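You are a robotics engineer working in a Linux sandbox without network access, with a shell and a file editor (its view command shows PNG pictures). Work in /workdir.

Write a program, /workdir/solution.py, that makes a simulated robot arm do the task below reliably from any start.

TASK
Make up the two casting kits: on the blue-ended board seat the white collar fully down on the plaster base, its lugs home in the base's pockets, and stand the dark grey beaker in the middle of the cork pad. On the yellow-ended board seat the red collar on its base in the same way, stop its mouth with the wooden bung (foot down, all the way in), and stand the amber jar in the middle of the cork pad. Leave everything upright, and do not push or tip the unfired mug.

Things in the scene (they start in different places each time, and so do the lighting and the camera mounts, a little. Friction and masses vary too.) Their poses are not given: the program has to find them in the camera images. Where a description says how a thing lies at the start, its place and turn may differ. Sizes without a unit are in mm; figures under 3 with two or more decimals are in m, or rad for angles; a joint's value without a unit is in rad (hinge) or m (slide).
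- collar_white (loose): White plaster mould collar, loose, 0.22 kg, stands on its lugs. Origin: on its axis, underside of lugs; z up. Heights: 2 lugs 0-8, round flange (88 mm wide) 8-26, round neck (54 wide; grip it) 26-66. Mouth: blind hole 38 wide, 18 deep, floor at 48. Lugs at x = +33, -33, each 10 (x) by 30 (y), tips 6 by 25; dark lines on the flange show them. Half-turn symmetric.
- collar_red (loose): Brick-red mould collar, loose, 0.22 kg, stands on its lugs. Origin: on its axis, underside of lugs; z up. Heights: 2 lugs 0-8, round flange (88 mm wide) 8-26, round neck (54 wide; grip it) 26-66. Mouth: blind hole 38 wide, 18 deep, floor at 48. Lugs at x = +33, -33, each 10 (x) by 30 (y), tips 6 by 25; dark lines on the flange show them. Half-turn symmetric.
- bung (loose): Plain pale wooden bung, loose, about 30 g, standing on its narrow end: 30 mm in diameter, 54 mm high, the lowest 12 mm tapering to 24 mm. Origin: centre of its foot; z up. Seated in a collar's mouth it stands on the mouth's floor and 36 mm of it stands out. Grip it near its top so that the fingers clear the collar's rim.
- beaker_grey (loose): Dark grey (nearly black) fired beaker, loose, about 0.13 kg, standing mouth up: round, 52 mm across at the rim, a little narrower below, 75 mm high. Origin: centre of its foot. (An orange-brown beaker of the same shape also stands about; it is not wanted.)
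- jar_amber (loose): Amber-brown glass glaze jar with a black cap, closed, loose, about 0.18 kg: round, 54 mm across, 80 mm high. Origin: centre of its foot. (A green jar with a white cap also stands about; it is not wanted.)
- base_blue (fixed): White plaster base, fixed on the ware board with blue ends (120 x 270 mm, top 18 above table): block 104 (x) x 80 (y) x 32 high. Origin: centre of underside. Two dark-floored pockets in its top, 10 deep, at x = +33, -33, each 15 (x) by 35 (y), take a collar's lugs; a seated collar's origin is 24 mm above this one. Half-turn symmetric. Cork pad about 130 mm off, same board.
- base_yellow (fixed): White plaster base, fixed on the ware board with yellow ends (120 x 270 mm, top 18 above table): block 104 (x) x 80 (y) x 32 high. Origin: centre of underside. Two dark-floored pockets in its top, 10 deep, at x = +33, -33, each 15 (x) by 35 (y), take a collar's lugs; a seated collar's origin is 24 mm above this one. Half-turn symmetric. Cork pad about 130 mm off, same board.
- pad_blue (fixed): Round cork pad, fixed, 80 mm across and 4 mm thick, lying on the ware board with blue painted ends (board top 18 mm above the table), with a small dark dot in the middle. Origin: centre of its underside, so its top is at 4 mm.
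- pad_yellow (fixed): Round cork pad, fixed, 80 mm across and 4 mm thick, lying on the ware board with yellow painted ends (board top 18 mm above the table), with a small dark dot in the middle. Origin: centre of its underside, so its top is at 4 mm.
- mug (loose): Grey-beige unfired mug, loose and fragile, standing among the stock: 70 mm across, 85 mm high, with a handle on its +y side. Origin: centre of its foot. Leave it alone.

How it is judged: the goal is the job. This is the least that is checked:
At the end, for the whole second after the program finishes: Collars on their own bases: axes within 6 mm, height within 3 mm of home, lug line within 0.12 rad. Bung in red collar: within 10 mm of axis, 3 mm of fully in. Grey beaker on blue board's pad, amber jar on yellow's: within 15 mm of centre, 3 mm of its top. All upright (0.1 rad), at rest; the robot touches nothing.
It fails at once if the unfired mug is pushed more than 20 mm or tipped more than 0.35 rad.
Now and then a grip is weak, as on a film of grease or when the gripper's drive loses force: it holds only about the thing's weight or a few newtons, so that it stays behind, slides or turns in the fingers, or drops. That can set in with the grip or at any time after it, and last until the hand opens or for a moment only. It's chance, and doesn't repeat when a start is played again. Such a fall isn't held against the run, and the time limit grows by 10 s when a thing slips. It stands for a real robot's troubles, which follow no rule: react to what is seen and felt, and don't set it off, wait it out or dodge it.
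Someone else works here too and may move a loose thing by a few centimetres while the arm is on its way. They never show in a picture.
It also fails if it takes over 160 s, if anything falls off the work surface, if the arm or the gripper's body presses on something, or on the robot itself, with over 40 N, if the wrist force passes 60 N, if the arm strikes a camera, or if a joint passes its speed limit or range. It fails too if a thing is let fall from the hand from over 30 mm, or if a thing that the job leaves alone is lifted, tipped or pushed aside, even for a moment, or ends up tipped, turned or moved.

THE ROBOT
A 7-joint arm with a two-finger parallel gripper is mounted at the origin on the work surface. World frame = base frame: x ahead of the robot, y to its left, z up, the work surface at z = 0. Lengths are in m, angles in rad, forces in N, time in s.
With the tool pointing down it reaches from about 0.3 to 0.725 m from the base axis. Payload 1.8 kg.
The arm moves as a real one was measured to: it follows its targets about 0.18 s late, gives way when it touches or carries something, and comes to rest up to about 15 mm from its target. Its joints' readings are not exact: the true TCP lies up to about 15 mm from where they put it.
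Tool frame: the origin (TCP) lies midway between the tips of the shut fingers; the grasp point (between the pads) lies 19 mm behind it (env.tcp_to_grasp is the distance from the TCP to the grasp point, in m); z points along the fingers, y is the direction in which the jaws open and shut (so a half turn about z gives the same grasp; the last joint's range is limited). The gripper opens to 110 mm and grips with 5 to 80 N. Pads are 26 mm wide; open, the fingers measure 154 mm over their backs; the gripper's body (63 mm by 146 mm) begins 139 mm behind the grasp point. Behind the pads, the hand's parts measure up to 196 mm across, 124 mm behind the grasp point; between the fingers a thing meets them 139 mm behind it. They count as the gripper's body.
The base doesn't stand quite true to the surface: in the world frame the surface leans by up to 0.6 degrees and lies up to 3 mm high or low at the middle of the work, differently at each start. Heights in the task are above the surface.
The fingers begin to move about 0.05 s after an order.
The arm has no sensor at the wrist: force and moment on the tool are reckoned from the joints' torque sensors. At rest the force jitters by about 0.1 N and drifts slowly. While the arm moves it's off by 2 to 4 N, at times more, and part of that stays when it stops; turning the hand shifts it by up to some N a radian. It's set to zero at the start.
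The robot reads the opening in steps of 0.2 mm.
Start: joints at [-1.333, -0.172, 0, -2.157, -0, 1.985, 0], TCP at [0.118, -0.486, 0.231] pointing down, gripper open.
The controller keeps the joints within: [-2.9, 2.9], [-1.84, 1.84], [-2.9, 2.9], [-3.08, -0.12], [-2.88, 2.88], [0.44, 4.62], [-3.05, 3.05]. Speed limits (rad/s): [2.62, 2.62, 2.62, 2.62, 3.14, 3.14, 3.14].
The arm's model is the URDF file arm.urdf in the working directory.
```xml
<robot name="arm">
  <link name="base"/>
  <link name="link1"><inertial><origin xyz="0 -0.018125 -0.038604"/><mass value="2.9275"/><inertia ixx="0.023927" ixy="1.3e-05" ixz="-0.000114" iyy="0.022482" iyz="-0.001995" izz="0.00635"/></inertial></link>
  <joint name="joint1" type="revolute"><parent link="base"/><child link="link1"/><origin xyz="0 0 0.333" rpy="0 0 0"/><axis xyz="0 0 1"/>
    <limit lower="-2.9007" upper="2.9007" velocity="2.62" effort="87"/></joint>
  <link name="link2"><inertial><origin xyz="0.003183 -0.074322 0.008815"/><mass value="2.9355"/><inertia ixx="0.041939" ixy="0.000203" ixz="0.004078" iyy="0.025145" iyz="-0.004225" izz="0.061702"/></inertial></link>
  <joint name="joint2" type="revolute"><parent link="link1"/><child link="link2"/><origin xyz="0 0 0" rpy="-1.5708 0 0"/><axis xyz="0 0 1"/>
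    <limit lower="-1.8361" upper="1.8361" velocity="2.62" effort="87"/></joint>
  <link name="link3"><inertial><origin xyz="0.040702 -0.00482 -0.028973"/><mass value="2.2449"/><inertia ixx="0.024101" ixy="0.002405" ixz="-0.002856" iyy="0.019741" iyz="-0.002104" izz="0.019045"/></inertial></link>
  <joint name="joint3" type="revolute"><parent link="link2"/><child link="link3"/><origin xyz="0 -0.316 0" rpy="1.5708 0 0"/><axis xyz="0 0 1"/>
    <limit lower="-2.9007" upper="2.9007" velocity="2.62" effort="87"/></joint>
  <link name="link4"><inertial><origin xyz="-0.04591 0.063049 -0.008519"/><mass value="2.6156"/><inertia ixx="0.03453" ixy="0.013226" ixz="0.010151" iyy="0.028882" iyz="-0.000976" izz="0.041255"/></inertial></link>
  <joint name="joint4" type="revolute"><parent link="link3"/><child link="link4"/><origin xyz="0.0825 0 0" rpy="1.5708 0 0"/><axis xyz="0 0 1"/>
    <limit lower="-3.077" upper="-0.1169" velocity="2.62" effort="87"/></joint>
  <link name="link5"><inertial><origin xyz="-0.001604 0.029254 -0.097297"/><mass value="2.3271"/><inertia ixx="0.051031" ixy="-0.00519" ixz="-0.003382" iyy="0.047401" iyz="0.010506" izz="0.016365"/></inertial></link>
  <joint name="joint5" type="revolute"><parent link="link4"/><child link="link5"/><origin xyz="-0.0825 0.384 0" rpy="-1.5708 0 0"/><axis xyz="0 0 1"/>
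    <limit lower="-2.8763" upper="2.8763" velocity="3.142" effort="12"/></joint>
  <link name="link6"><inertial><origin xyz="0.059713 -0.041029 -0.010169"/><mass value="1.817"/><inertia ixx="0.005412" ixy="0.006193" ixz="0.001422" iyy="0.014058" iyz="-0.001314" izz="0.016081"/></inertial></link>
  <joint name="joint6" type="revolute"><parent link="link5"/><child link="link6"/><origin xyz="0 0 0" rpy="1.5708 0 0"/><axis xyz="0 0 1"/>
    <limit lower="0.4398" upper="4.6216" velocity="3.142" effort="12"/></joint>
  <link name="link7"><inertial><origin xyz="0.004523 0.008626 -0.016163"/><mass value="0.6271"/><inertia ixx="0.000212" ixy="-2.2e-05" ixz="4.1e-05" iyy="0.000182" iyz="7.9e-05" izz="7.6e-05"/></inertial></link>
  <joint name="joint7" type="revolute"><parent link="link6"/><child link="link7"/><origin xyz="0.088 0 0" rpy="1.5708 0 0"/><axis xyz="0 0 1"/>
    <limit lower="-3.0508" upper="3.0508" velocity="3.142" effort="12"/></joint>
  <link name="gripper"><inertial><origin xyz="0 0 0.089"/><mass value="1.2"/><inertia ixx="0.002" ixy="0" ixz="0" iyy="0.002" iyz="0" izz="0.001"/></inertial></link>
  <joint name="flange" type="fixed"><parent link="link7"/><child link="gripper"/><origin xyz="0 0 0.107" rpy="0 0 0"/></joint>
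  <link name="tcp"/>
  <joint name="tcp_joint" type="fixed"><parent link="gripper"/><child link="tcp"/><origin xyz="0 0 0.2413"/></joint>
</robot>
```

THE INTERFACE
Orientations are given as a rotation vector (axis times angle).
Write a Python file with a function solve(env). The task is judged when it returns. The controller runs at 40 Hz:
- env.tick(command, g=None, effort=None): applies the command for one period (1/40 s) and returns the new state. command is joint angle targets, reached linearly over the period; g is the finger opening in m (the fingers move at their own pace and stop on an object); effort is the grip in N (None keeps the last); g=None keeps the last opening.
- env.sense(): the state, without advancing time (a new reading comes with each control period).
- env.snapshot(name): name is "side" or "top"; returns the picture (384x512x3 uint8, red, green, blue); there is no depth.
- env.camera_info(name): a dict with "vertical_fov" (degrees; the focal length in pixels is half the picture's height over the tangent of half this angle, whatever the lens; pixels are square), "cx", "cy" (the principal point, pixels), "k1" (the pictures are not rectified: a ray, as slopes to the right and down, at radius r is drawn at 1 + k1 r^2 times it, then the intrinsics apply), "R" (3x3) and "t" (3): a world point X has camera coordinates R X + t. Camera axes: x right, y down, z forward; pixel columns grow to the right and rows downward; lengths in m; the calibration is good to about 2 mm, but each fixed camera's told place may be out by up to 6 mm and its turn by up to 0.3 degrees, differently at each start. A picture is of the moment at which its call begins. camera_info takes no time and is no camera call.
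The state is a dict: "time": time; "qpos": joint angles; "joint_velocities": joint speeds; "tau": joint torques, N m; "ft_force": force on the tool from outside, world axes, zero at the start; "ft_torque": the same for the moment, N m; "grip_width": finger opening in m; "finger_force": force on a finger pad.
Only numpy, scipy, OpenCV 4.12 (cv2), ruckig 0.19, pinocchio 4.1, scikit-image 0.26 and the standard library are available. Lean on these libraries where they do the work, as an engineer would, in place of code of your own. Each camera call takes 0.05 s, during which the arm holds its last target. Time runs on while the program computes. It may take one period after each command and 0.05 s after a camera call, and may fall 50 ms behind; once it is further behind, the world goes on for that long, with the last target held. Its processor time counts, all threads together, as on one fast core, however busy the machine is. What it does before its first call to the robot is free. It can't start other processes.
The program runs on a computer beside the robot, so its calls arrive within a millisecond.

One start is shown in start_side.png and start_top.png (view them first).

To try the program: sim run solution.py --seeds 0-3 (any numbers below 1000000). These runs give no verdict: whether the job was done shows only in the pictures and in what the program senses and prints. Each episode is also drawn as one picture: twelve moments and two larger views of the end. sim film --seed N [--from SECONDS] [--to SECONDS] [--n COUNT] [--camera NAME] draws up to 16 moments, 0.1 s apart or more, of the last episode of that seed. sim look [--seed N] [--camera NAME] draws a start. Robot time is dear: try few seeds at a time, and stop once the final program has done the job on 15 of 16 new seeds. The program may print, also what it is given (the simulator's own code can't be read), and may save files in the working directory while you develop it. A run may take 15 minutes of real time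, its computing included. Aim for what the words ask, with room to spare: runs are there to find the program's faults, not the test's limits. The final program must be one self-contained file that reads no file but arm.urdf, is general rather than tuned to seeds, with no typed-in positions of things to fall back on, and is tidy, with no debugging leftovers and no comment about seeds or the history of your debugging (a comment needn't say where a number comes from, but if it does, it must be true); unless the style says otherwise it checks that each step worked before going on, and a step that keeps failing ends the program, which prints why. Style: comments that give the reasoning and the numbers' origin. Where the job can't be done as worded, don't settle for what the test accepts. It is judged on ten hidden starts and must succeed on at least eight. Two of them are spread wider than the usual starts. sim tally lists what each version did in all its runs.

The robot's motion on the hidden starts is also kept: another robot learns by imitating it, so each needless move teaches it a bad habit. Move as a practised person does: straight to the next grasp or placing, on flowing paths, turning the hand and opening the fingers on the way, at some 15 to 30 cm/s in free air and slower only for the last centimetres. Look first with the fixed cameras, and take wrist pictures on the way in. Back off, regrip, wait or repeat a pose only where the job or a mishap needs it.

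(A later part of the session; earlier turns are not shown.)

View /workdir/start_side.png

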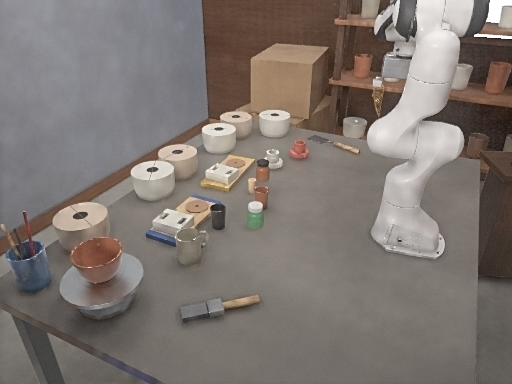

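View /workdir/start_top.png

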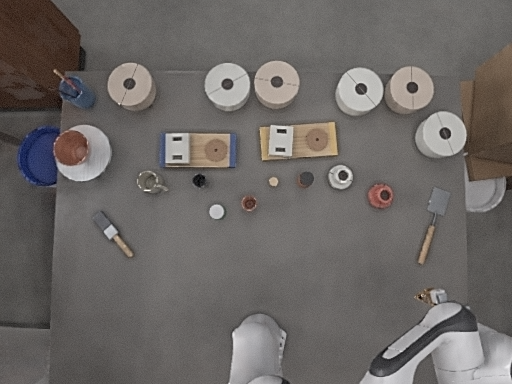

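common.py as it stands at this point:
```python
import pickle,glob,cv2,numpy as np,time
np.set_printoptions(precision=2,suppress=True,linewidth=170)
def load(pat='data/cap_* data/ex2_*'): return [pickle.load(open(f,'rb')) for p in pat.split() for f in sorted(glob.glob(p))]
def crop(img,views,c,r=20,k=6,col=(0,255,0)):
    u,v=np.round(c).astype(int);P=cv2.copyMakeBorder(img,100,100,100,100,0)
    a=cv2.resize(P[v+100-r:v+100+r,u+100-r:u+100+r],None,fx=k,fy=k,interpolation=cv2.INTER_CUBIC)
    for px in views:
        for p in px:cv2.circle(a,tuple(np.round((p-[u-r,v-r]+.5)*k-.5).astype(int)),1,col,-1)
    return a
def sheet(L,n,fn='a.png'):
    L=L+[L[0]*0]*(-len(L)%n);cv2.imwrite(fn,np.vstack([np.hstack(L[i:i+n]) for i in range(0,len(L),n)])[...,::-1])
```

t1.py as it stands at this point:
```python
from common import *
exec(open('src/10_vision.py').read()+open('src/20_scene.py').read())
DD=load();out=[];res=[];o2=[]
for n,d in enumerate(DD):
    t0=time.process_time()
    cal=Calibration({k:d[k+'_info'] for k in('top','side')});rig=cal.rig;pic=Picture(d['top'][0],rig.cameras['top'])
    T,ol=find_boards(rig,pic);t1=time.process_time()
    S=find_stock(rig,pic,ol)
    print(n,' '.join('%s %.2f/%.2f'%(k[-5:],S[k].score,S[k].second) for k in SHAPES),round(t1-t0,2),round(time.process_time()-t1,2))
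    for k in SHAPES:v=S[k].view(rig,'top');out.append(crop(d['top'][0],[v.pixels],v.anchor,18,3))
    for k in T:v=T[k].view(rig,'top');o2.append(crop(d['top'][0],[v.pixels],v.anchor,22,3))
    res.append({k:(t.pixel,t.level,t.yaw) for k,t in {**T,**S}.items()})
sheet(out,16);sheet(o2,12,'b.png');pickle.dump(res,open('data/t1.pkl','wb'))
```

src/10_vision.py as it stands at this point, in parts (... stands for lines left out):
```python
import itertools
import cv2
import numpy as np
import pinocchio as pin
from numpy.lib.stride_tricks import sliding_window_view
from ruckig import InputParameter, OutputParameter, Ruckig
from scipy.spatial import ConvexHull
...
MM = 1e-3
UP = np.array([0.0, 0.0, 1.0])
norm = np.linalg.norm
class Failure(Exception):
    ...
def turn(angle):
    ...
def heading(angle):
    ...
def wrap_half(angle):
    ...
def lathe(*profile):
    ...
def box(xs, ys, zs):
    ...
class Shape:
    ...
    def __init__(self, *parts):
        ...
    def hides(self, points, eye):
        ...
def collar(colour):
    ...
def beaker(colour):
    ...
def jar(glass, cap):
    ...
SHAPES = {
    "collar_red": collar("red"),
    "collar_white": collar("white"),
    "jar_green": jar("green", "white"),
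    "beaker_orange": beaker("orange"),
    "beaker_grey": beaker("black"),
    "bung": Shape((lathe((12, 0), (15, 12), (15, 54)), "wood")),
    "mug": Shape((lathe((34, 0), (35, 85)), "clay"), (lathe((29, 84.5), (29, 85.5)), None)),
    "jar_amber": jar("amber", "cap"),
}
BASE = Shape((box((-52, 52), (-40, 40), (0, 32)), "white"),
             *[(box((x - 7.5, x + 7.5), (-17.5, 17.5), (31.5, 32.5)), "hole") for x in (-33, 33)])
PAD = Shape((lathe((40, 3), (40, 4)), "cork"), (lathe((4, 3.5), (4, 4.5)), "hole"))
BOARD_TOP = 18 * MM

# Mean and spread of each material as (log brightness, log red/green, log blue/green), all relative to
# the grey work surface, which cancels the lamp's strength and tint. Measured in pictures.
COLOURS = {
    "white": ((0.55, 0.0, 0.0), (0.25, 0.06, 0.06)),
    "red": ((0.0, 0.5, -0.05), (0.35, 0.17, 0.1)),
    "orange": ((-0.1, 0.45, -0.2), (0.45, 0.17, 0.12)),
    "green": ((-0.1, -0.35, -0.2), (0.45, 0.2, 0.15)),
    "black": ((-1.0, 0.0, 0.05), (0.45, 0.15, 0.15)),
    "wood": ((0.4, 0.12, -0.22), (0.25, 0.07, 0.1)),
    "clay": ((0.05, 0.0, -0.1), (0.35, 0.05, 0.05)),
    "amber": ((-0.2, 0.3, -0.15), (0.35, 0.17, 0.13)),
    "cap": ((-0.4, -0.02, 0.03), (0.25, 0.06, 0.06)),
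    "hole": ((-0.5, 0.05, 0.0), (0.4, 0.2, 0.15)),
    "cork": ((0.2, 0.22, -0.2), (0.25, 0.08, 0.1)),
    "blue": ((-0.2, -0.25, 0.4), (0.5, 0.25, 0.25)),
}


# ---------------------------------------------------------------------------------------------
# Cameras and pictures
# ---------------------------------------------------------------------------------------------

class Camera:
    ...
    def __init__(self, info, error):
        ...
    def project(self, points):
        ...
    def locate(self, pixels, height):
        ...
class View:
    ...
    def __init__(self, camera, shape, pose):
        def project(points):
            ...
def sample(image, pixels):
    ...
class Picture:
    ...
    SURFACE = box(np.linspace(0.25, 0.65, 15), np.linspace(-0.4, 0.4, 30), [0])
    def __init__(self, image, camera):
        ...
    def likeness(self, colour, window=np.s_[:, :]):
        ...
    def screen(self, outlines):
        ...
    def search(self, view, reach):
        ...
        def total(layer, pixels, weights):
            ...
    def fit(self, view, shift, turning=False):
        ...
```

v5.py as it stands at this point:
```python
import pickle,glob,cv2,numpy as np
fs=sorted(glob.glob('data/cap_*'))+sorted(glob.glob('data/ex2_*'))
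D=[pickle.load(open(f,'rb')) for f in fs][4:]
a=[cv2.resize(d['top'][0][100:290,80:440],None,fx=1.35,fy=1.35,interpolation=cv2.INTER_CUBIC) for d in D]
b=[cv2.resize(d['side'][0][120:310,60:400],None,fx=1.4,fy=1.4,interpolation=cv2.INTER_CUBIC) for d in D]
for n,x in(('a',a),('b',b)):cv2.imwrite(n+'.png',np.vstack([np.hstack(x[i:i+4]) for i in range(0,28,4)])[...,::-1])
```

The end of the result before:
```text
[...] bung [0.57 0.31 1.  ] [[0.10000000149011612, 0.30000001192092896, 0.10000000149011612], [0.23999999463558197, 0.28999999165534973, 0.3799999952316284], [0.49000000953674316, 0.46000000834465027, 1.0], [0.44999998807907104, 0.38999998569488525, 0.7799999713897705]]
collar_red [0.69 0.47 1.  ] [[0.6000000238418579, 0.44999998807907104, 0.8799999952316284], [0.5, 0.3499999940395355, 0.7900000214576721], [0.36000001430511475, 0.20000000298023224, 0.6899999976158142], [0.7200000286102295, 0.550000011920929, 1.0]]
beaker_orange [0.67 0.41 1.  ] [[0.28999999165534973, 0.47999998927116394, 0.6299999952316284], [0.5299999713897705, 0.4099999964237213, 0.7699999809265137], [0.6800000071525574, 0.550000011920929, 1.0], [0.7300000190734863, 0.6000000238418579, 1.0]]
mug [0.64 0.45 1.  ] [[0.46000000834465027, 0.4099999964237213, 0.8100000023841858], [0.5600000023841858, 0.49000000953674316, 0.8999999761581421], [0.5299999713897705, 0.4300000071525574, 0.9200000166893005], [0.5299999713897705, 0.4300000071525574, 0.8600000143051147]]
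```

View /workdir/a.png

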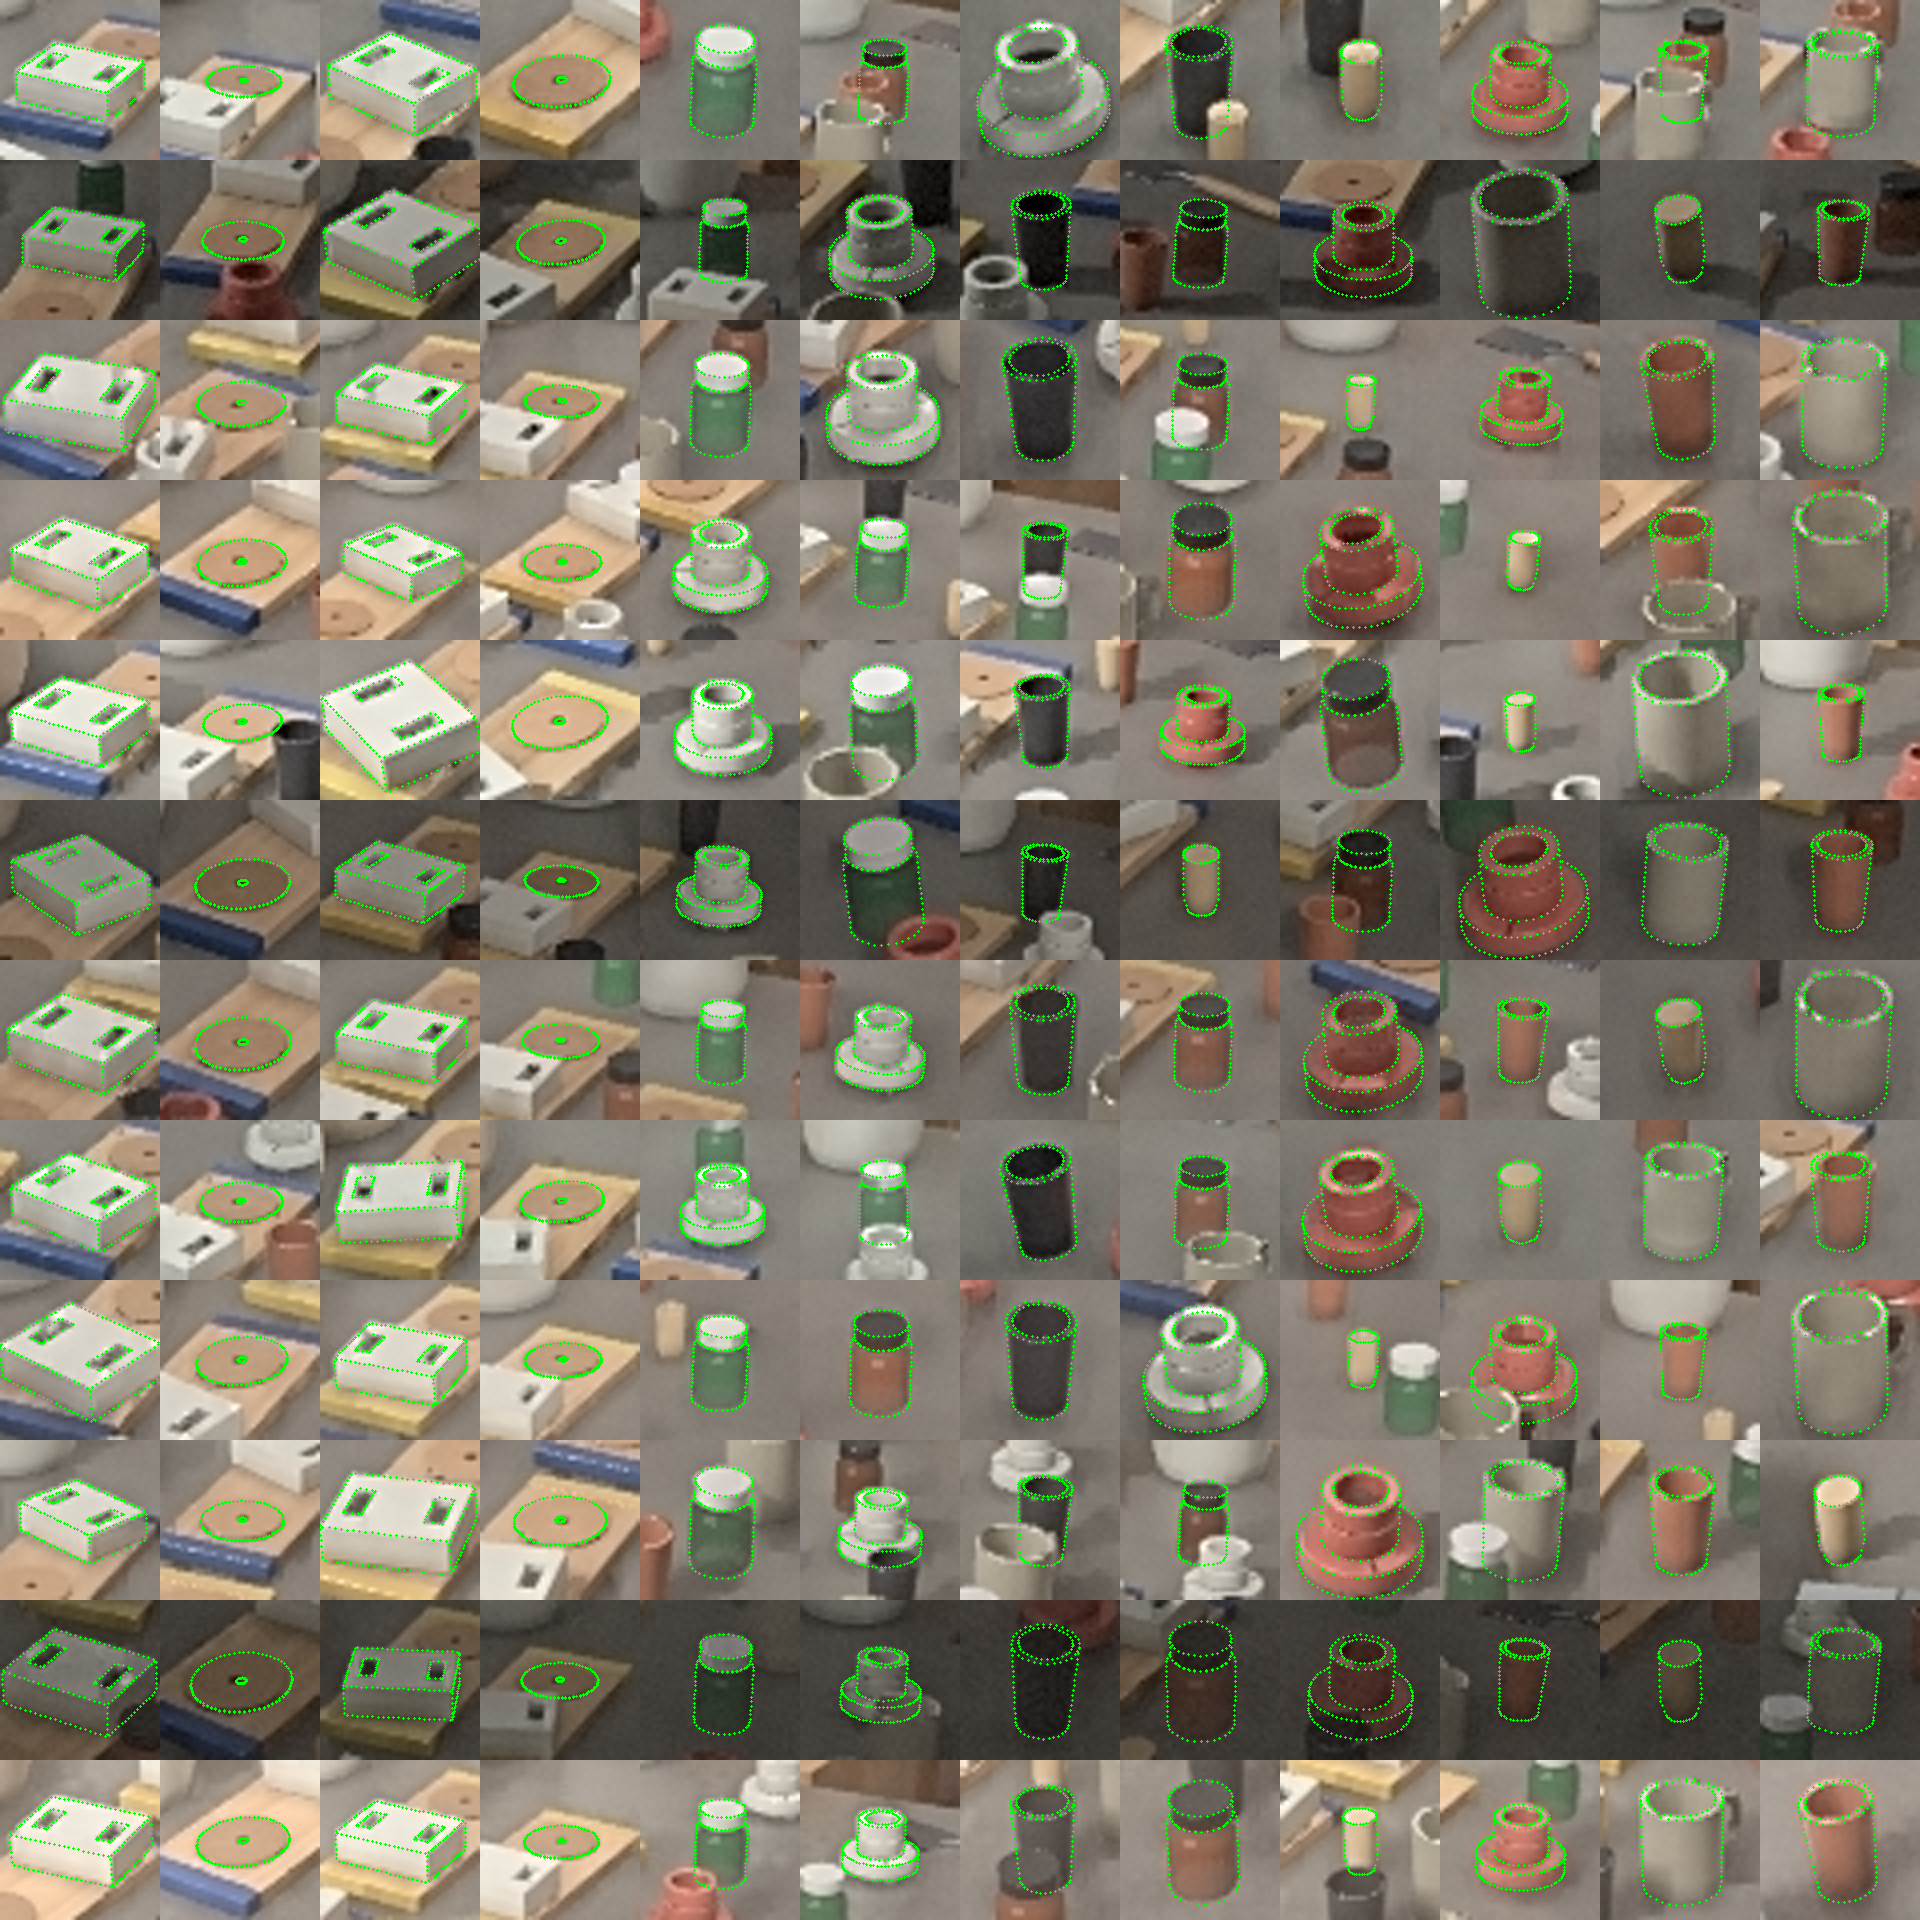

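```bash
cd /workdir; python3 - <<'E'
s=open('src/10_vision.py').read()
a=s.index('COLOURS = {');b=s.index('}',a)+1
s=s[:a]+'''COLOURS = {
    "white": ((0.42, -0.025, 0.01), (0.2, 0.03, 0.03)),
    "red": ((-0.05, 0.33, -0.035), (0.28, 0.11, 0.03)),
    "orange": ((-0.18, 0.24, -0.09), (0.3, 0.09, 0.04)),
    "green": ((-0.25, -0.15, -0.1), (0.25, 0.08, 0.06)),
    "black": ((-0.75, 0.0, 0.02), (0.35, 0.035, 0.04)),
    "wood": ((0.25, 0.06, -0.1), (0.3, 0.03, 0.035)),
    "clay": ((0.1, 0.0, -0.045), (0.25, 0.018, 0.018)),
    "amber": ((-0.32, 0.14, -0.07), (0.22, 0.07, 0.045)),
    "cap": ((-0.42, -0.005, 0.015), (0.16, 0.035, 0.03)),
    "hole": ((-0.35, 0.05, -0.03), (0.35, 0.2, 0.1)),
    "cork": ((0.14, 0.13, -0.13), (0.1, 0.025, 0.03)),
    "blue": ((-0.2, -0.15, 0.25), (0.4, 0.12, 0.12)),
}'''+s[b:]
open('src/10_vision.py','w').write(s)
E
cat > src/30_hand.py <<'E'


# ---------------------------------------------------------------------------------------------
# The arm's geometry
# ---------------------------------------------------------------------------------------------

MODEL = pin.buildModelFromUrdf("arm.urdf")
DATA = MODEL.createData()
TCP = MODEL.getFrameId("tcp")


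def tcp_pose(joints):
    pin.forwardKinematics(MODEL, DATA, joints)
    return pin.updateFramePlacement(MODEL, DATA, TCP).copy()


def link_pose(joints, number):
    pin.forwardKinematics(MODEL, DATA, joints)
    return DATA.oMi[number].copy()


def jacobian(joints):
    return pin.computeFrameJacobian(MODEL, DATA, joints, TCP, pin.LOCAL_WORLD_ALIGNED)
E
cat > t3.py <<'E'
from common import *
exec(''.join(open('src/'+f).read() for f in('10_vision.py','20_scene.py','30_hand.py')))
def stereo(d):
    cal=Calibration({k:d[k+'_info'] for k in('top','side')});rig=cal.rig
    pic=Picture(d['top'][0],rig.cameras['top']);T,ol=find_boards(rig,pic);T.update(find_stock(rig,pic,ol))
    pic=Picture(d['side'][0],rig.cameras['side']);eye=rig.cameras['side'].eye;dist={k:norm((t.pose(rig).translation-eye)[:2]) for k,t in T.items()}
    for k,t in T.items():
        if 'pad' in k:continue
        pic.screen([o for j,u in T.items() if dist[j]<dist[k] and 'pad' not in j for o in u.outlines(cal.rig,'side')])
        v=t.view(cal.rig,'side');s,vis,sf=pic.search(v,(6,5));i=s.argmax();st,cov=pic.fit(v,sf[i])
        if s[i]>.3 and vis[i]>.5:cal.update(lambda g:g.cameras['side'].project(t.pose(g).act(t.shape.centre)),v.anchor+st,cov+.15**2*np.eye(2))
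    return cal,T
if __name__=='__main__':
  out=[];o2=[]
  BODY=Shape((box((-31.5,31.5),(-73,73),(-158,-232)),None))
  FING=Shape((np.vstack([box((-13,13),(0,2),[0]),box((-13,13),(0,30),[-70]),box((-13,13),(0,40),[-115])]),None))
  for d in load('data/ex2_*')[:2]:
    cal,T=stereo(d);rig=cal.rig
    sh=d['shots'];rest=[x for x in sh if norm(x[1]['joint_velocities'])<.05]
    for nm,s,im in rest:
        cam=rig.cameras[nm];P=tcp_pose(s['qpos']);w=s['grip_width']
        if nm=='side':
            V=[View(cam,BODY,P)]+[View(cam,FING,P*pin.SE3(turn(a),np.zeros(3))*pin.SE3(np.eye(3),np.array([0,w/2,0]))) for a in(0,np.pi)]
            out.append(crop(im,[v.pixels for v in V],cam.project(P.act(np.array([0,0,-.12]))),48,5))
        else:
            c=cam.project(P.act(np.array([[0,0,-z] for z in np.arange(.40,.47,.01)])));o2.append(crop(im,[c],c[3],30,6))
  sheet(out[:16],4);sheet(o2[:15],5,'b.png')
E
export OMP_NUM_THREADS=1 OPENBLAS_NUM_THREADS=1; python3 t3.py
```

View /workdir/a.png

View /workdir/b.png

```text
Traceback (most recent call last):
  File "/workdir/t3.py", line 26, in <module>
    c=cam.project(P.act(np.array([[0,0,-z] for z in np.arange(.40,.47,.01)])));o2.append(crop(im,[c],c[3],30,6))
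                  ~~~~~^^^^^^^^^^^^^^^^^^^^^^^^^^^^^^^^^^^^^^^^^^^^^^^^^^^^^^
Boost.Python.ArgumentError: Python argument types in
    SE3.act(SE3, numpy.ndarray)
did not match C++ signature:
    act(pinocchio::SE3Tpl<double, 0> {lvalue} self, pinocchio::InertiaTpl<double, 0> inertia)
    act(pinocchio::SE3Tpl<double, 0> {lvalue} self, pinocchio::ForceTpl<double, 0> force)
    act(pinocchio::SE3Tpl<double, 0> {lvalue} self, pinocchio::MotionTpl<double, 0> motion)
    act(pinocchio::SE3Tpl<double, 0> {lvalue} self, pinocchio::SE3Tpl<double, 0> M)
    act(pinocchio::SE3Tpl<double, 0> {lvalue} self, Eigen::Matrix<double, 3, 1, 0, 3, 1> point)
```

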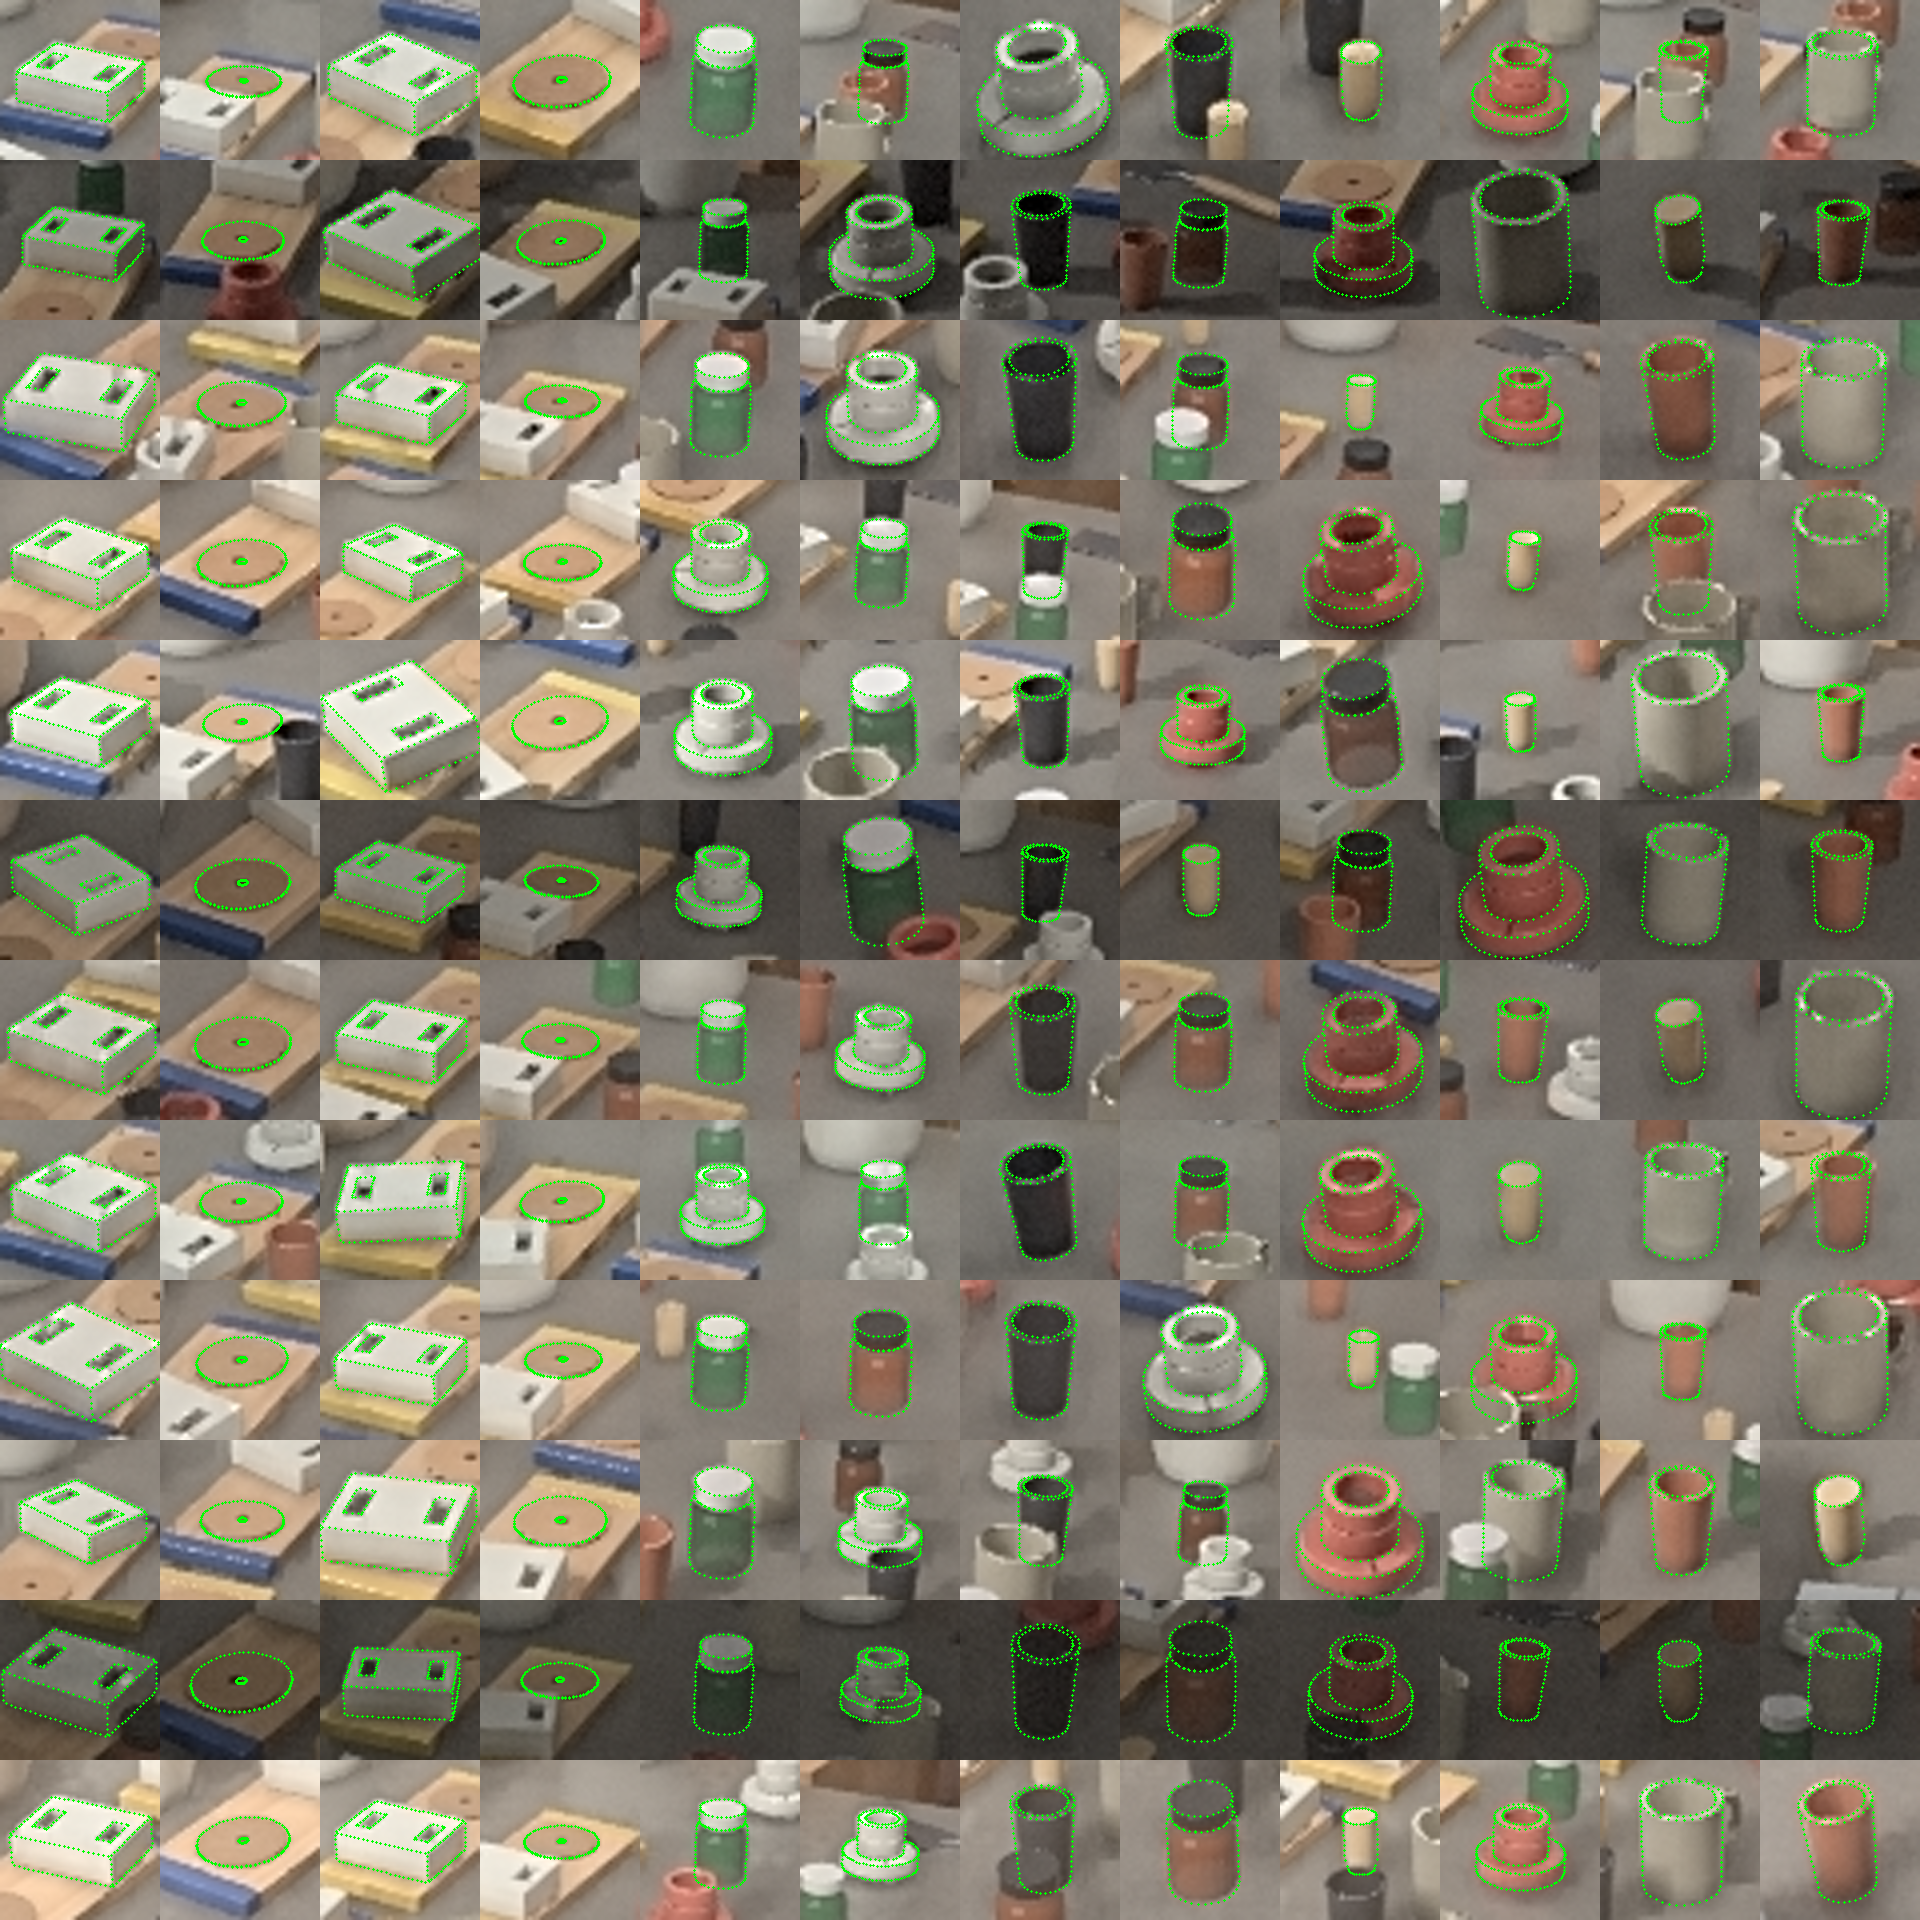

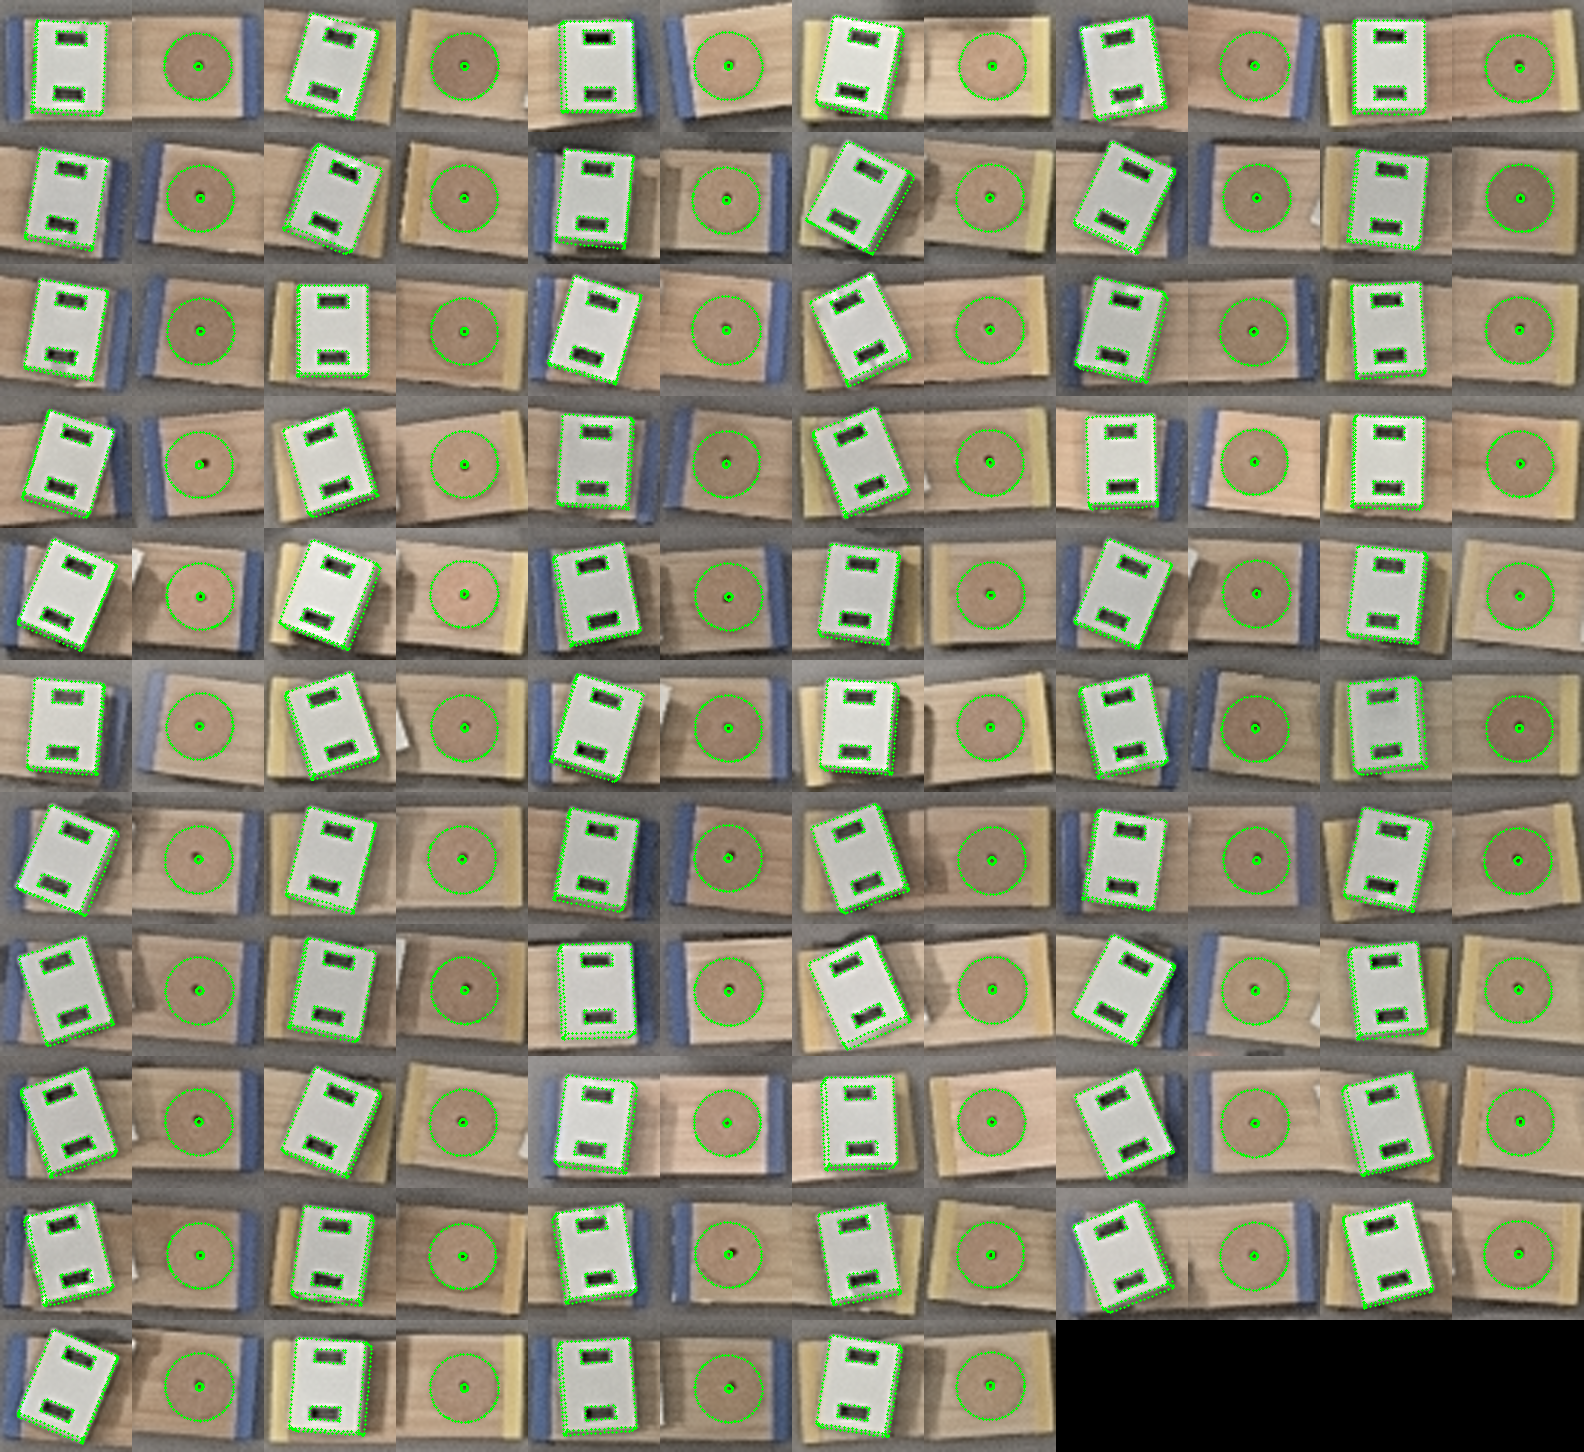

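```bash
cd /workdir; sed -i 's/P.act(np.array(\[\[0,0,-z\] for z in np.arange(.40,.47,.01)\]))/np.array([P.act(np.array([0,0,-z])) for z in np.arange(.40,.47,.01)])/; s/sheet(out\[:16\],4);sheet(o2\[:15\],5,.b.png.)/sheet(out[:12]+[cv2.resize(o,(480,480)) for o in o2[1:5]],4)/' t3.py; export OMP_NUM_THREADS=1; python3 t3.py
```

View /workdir/a.png

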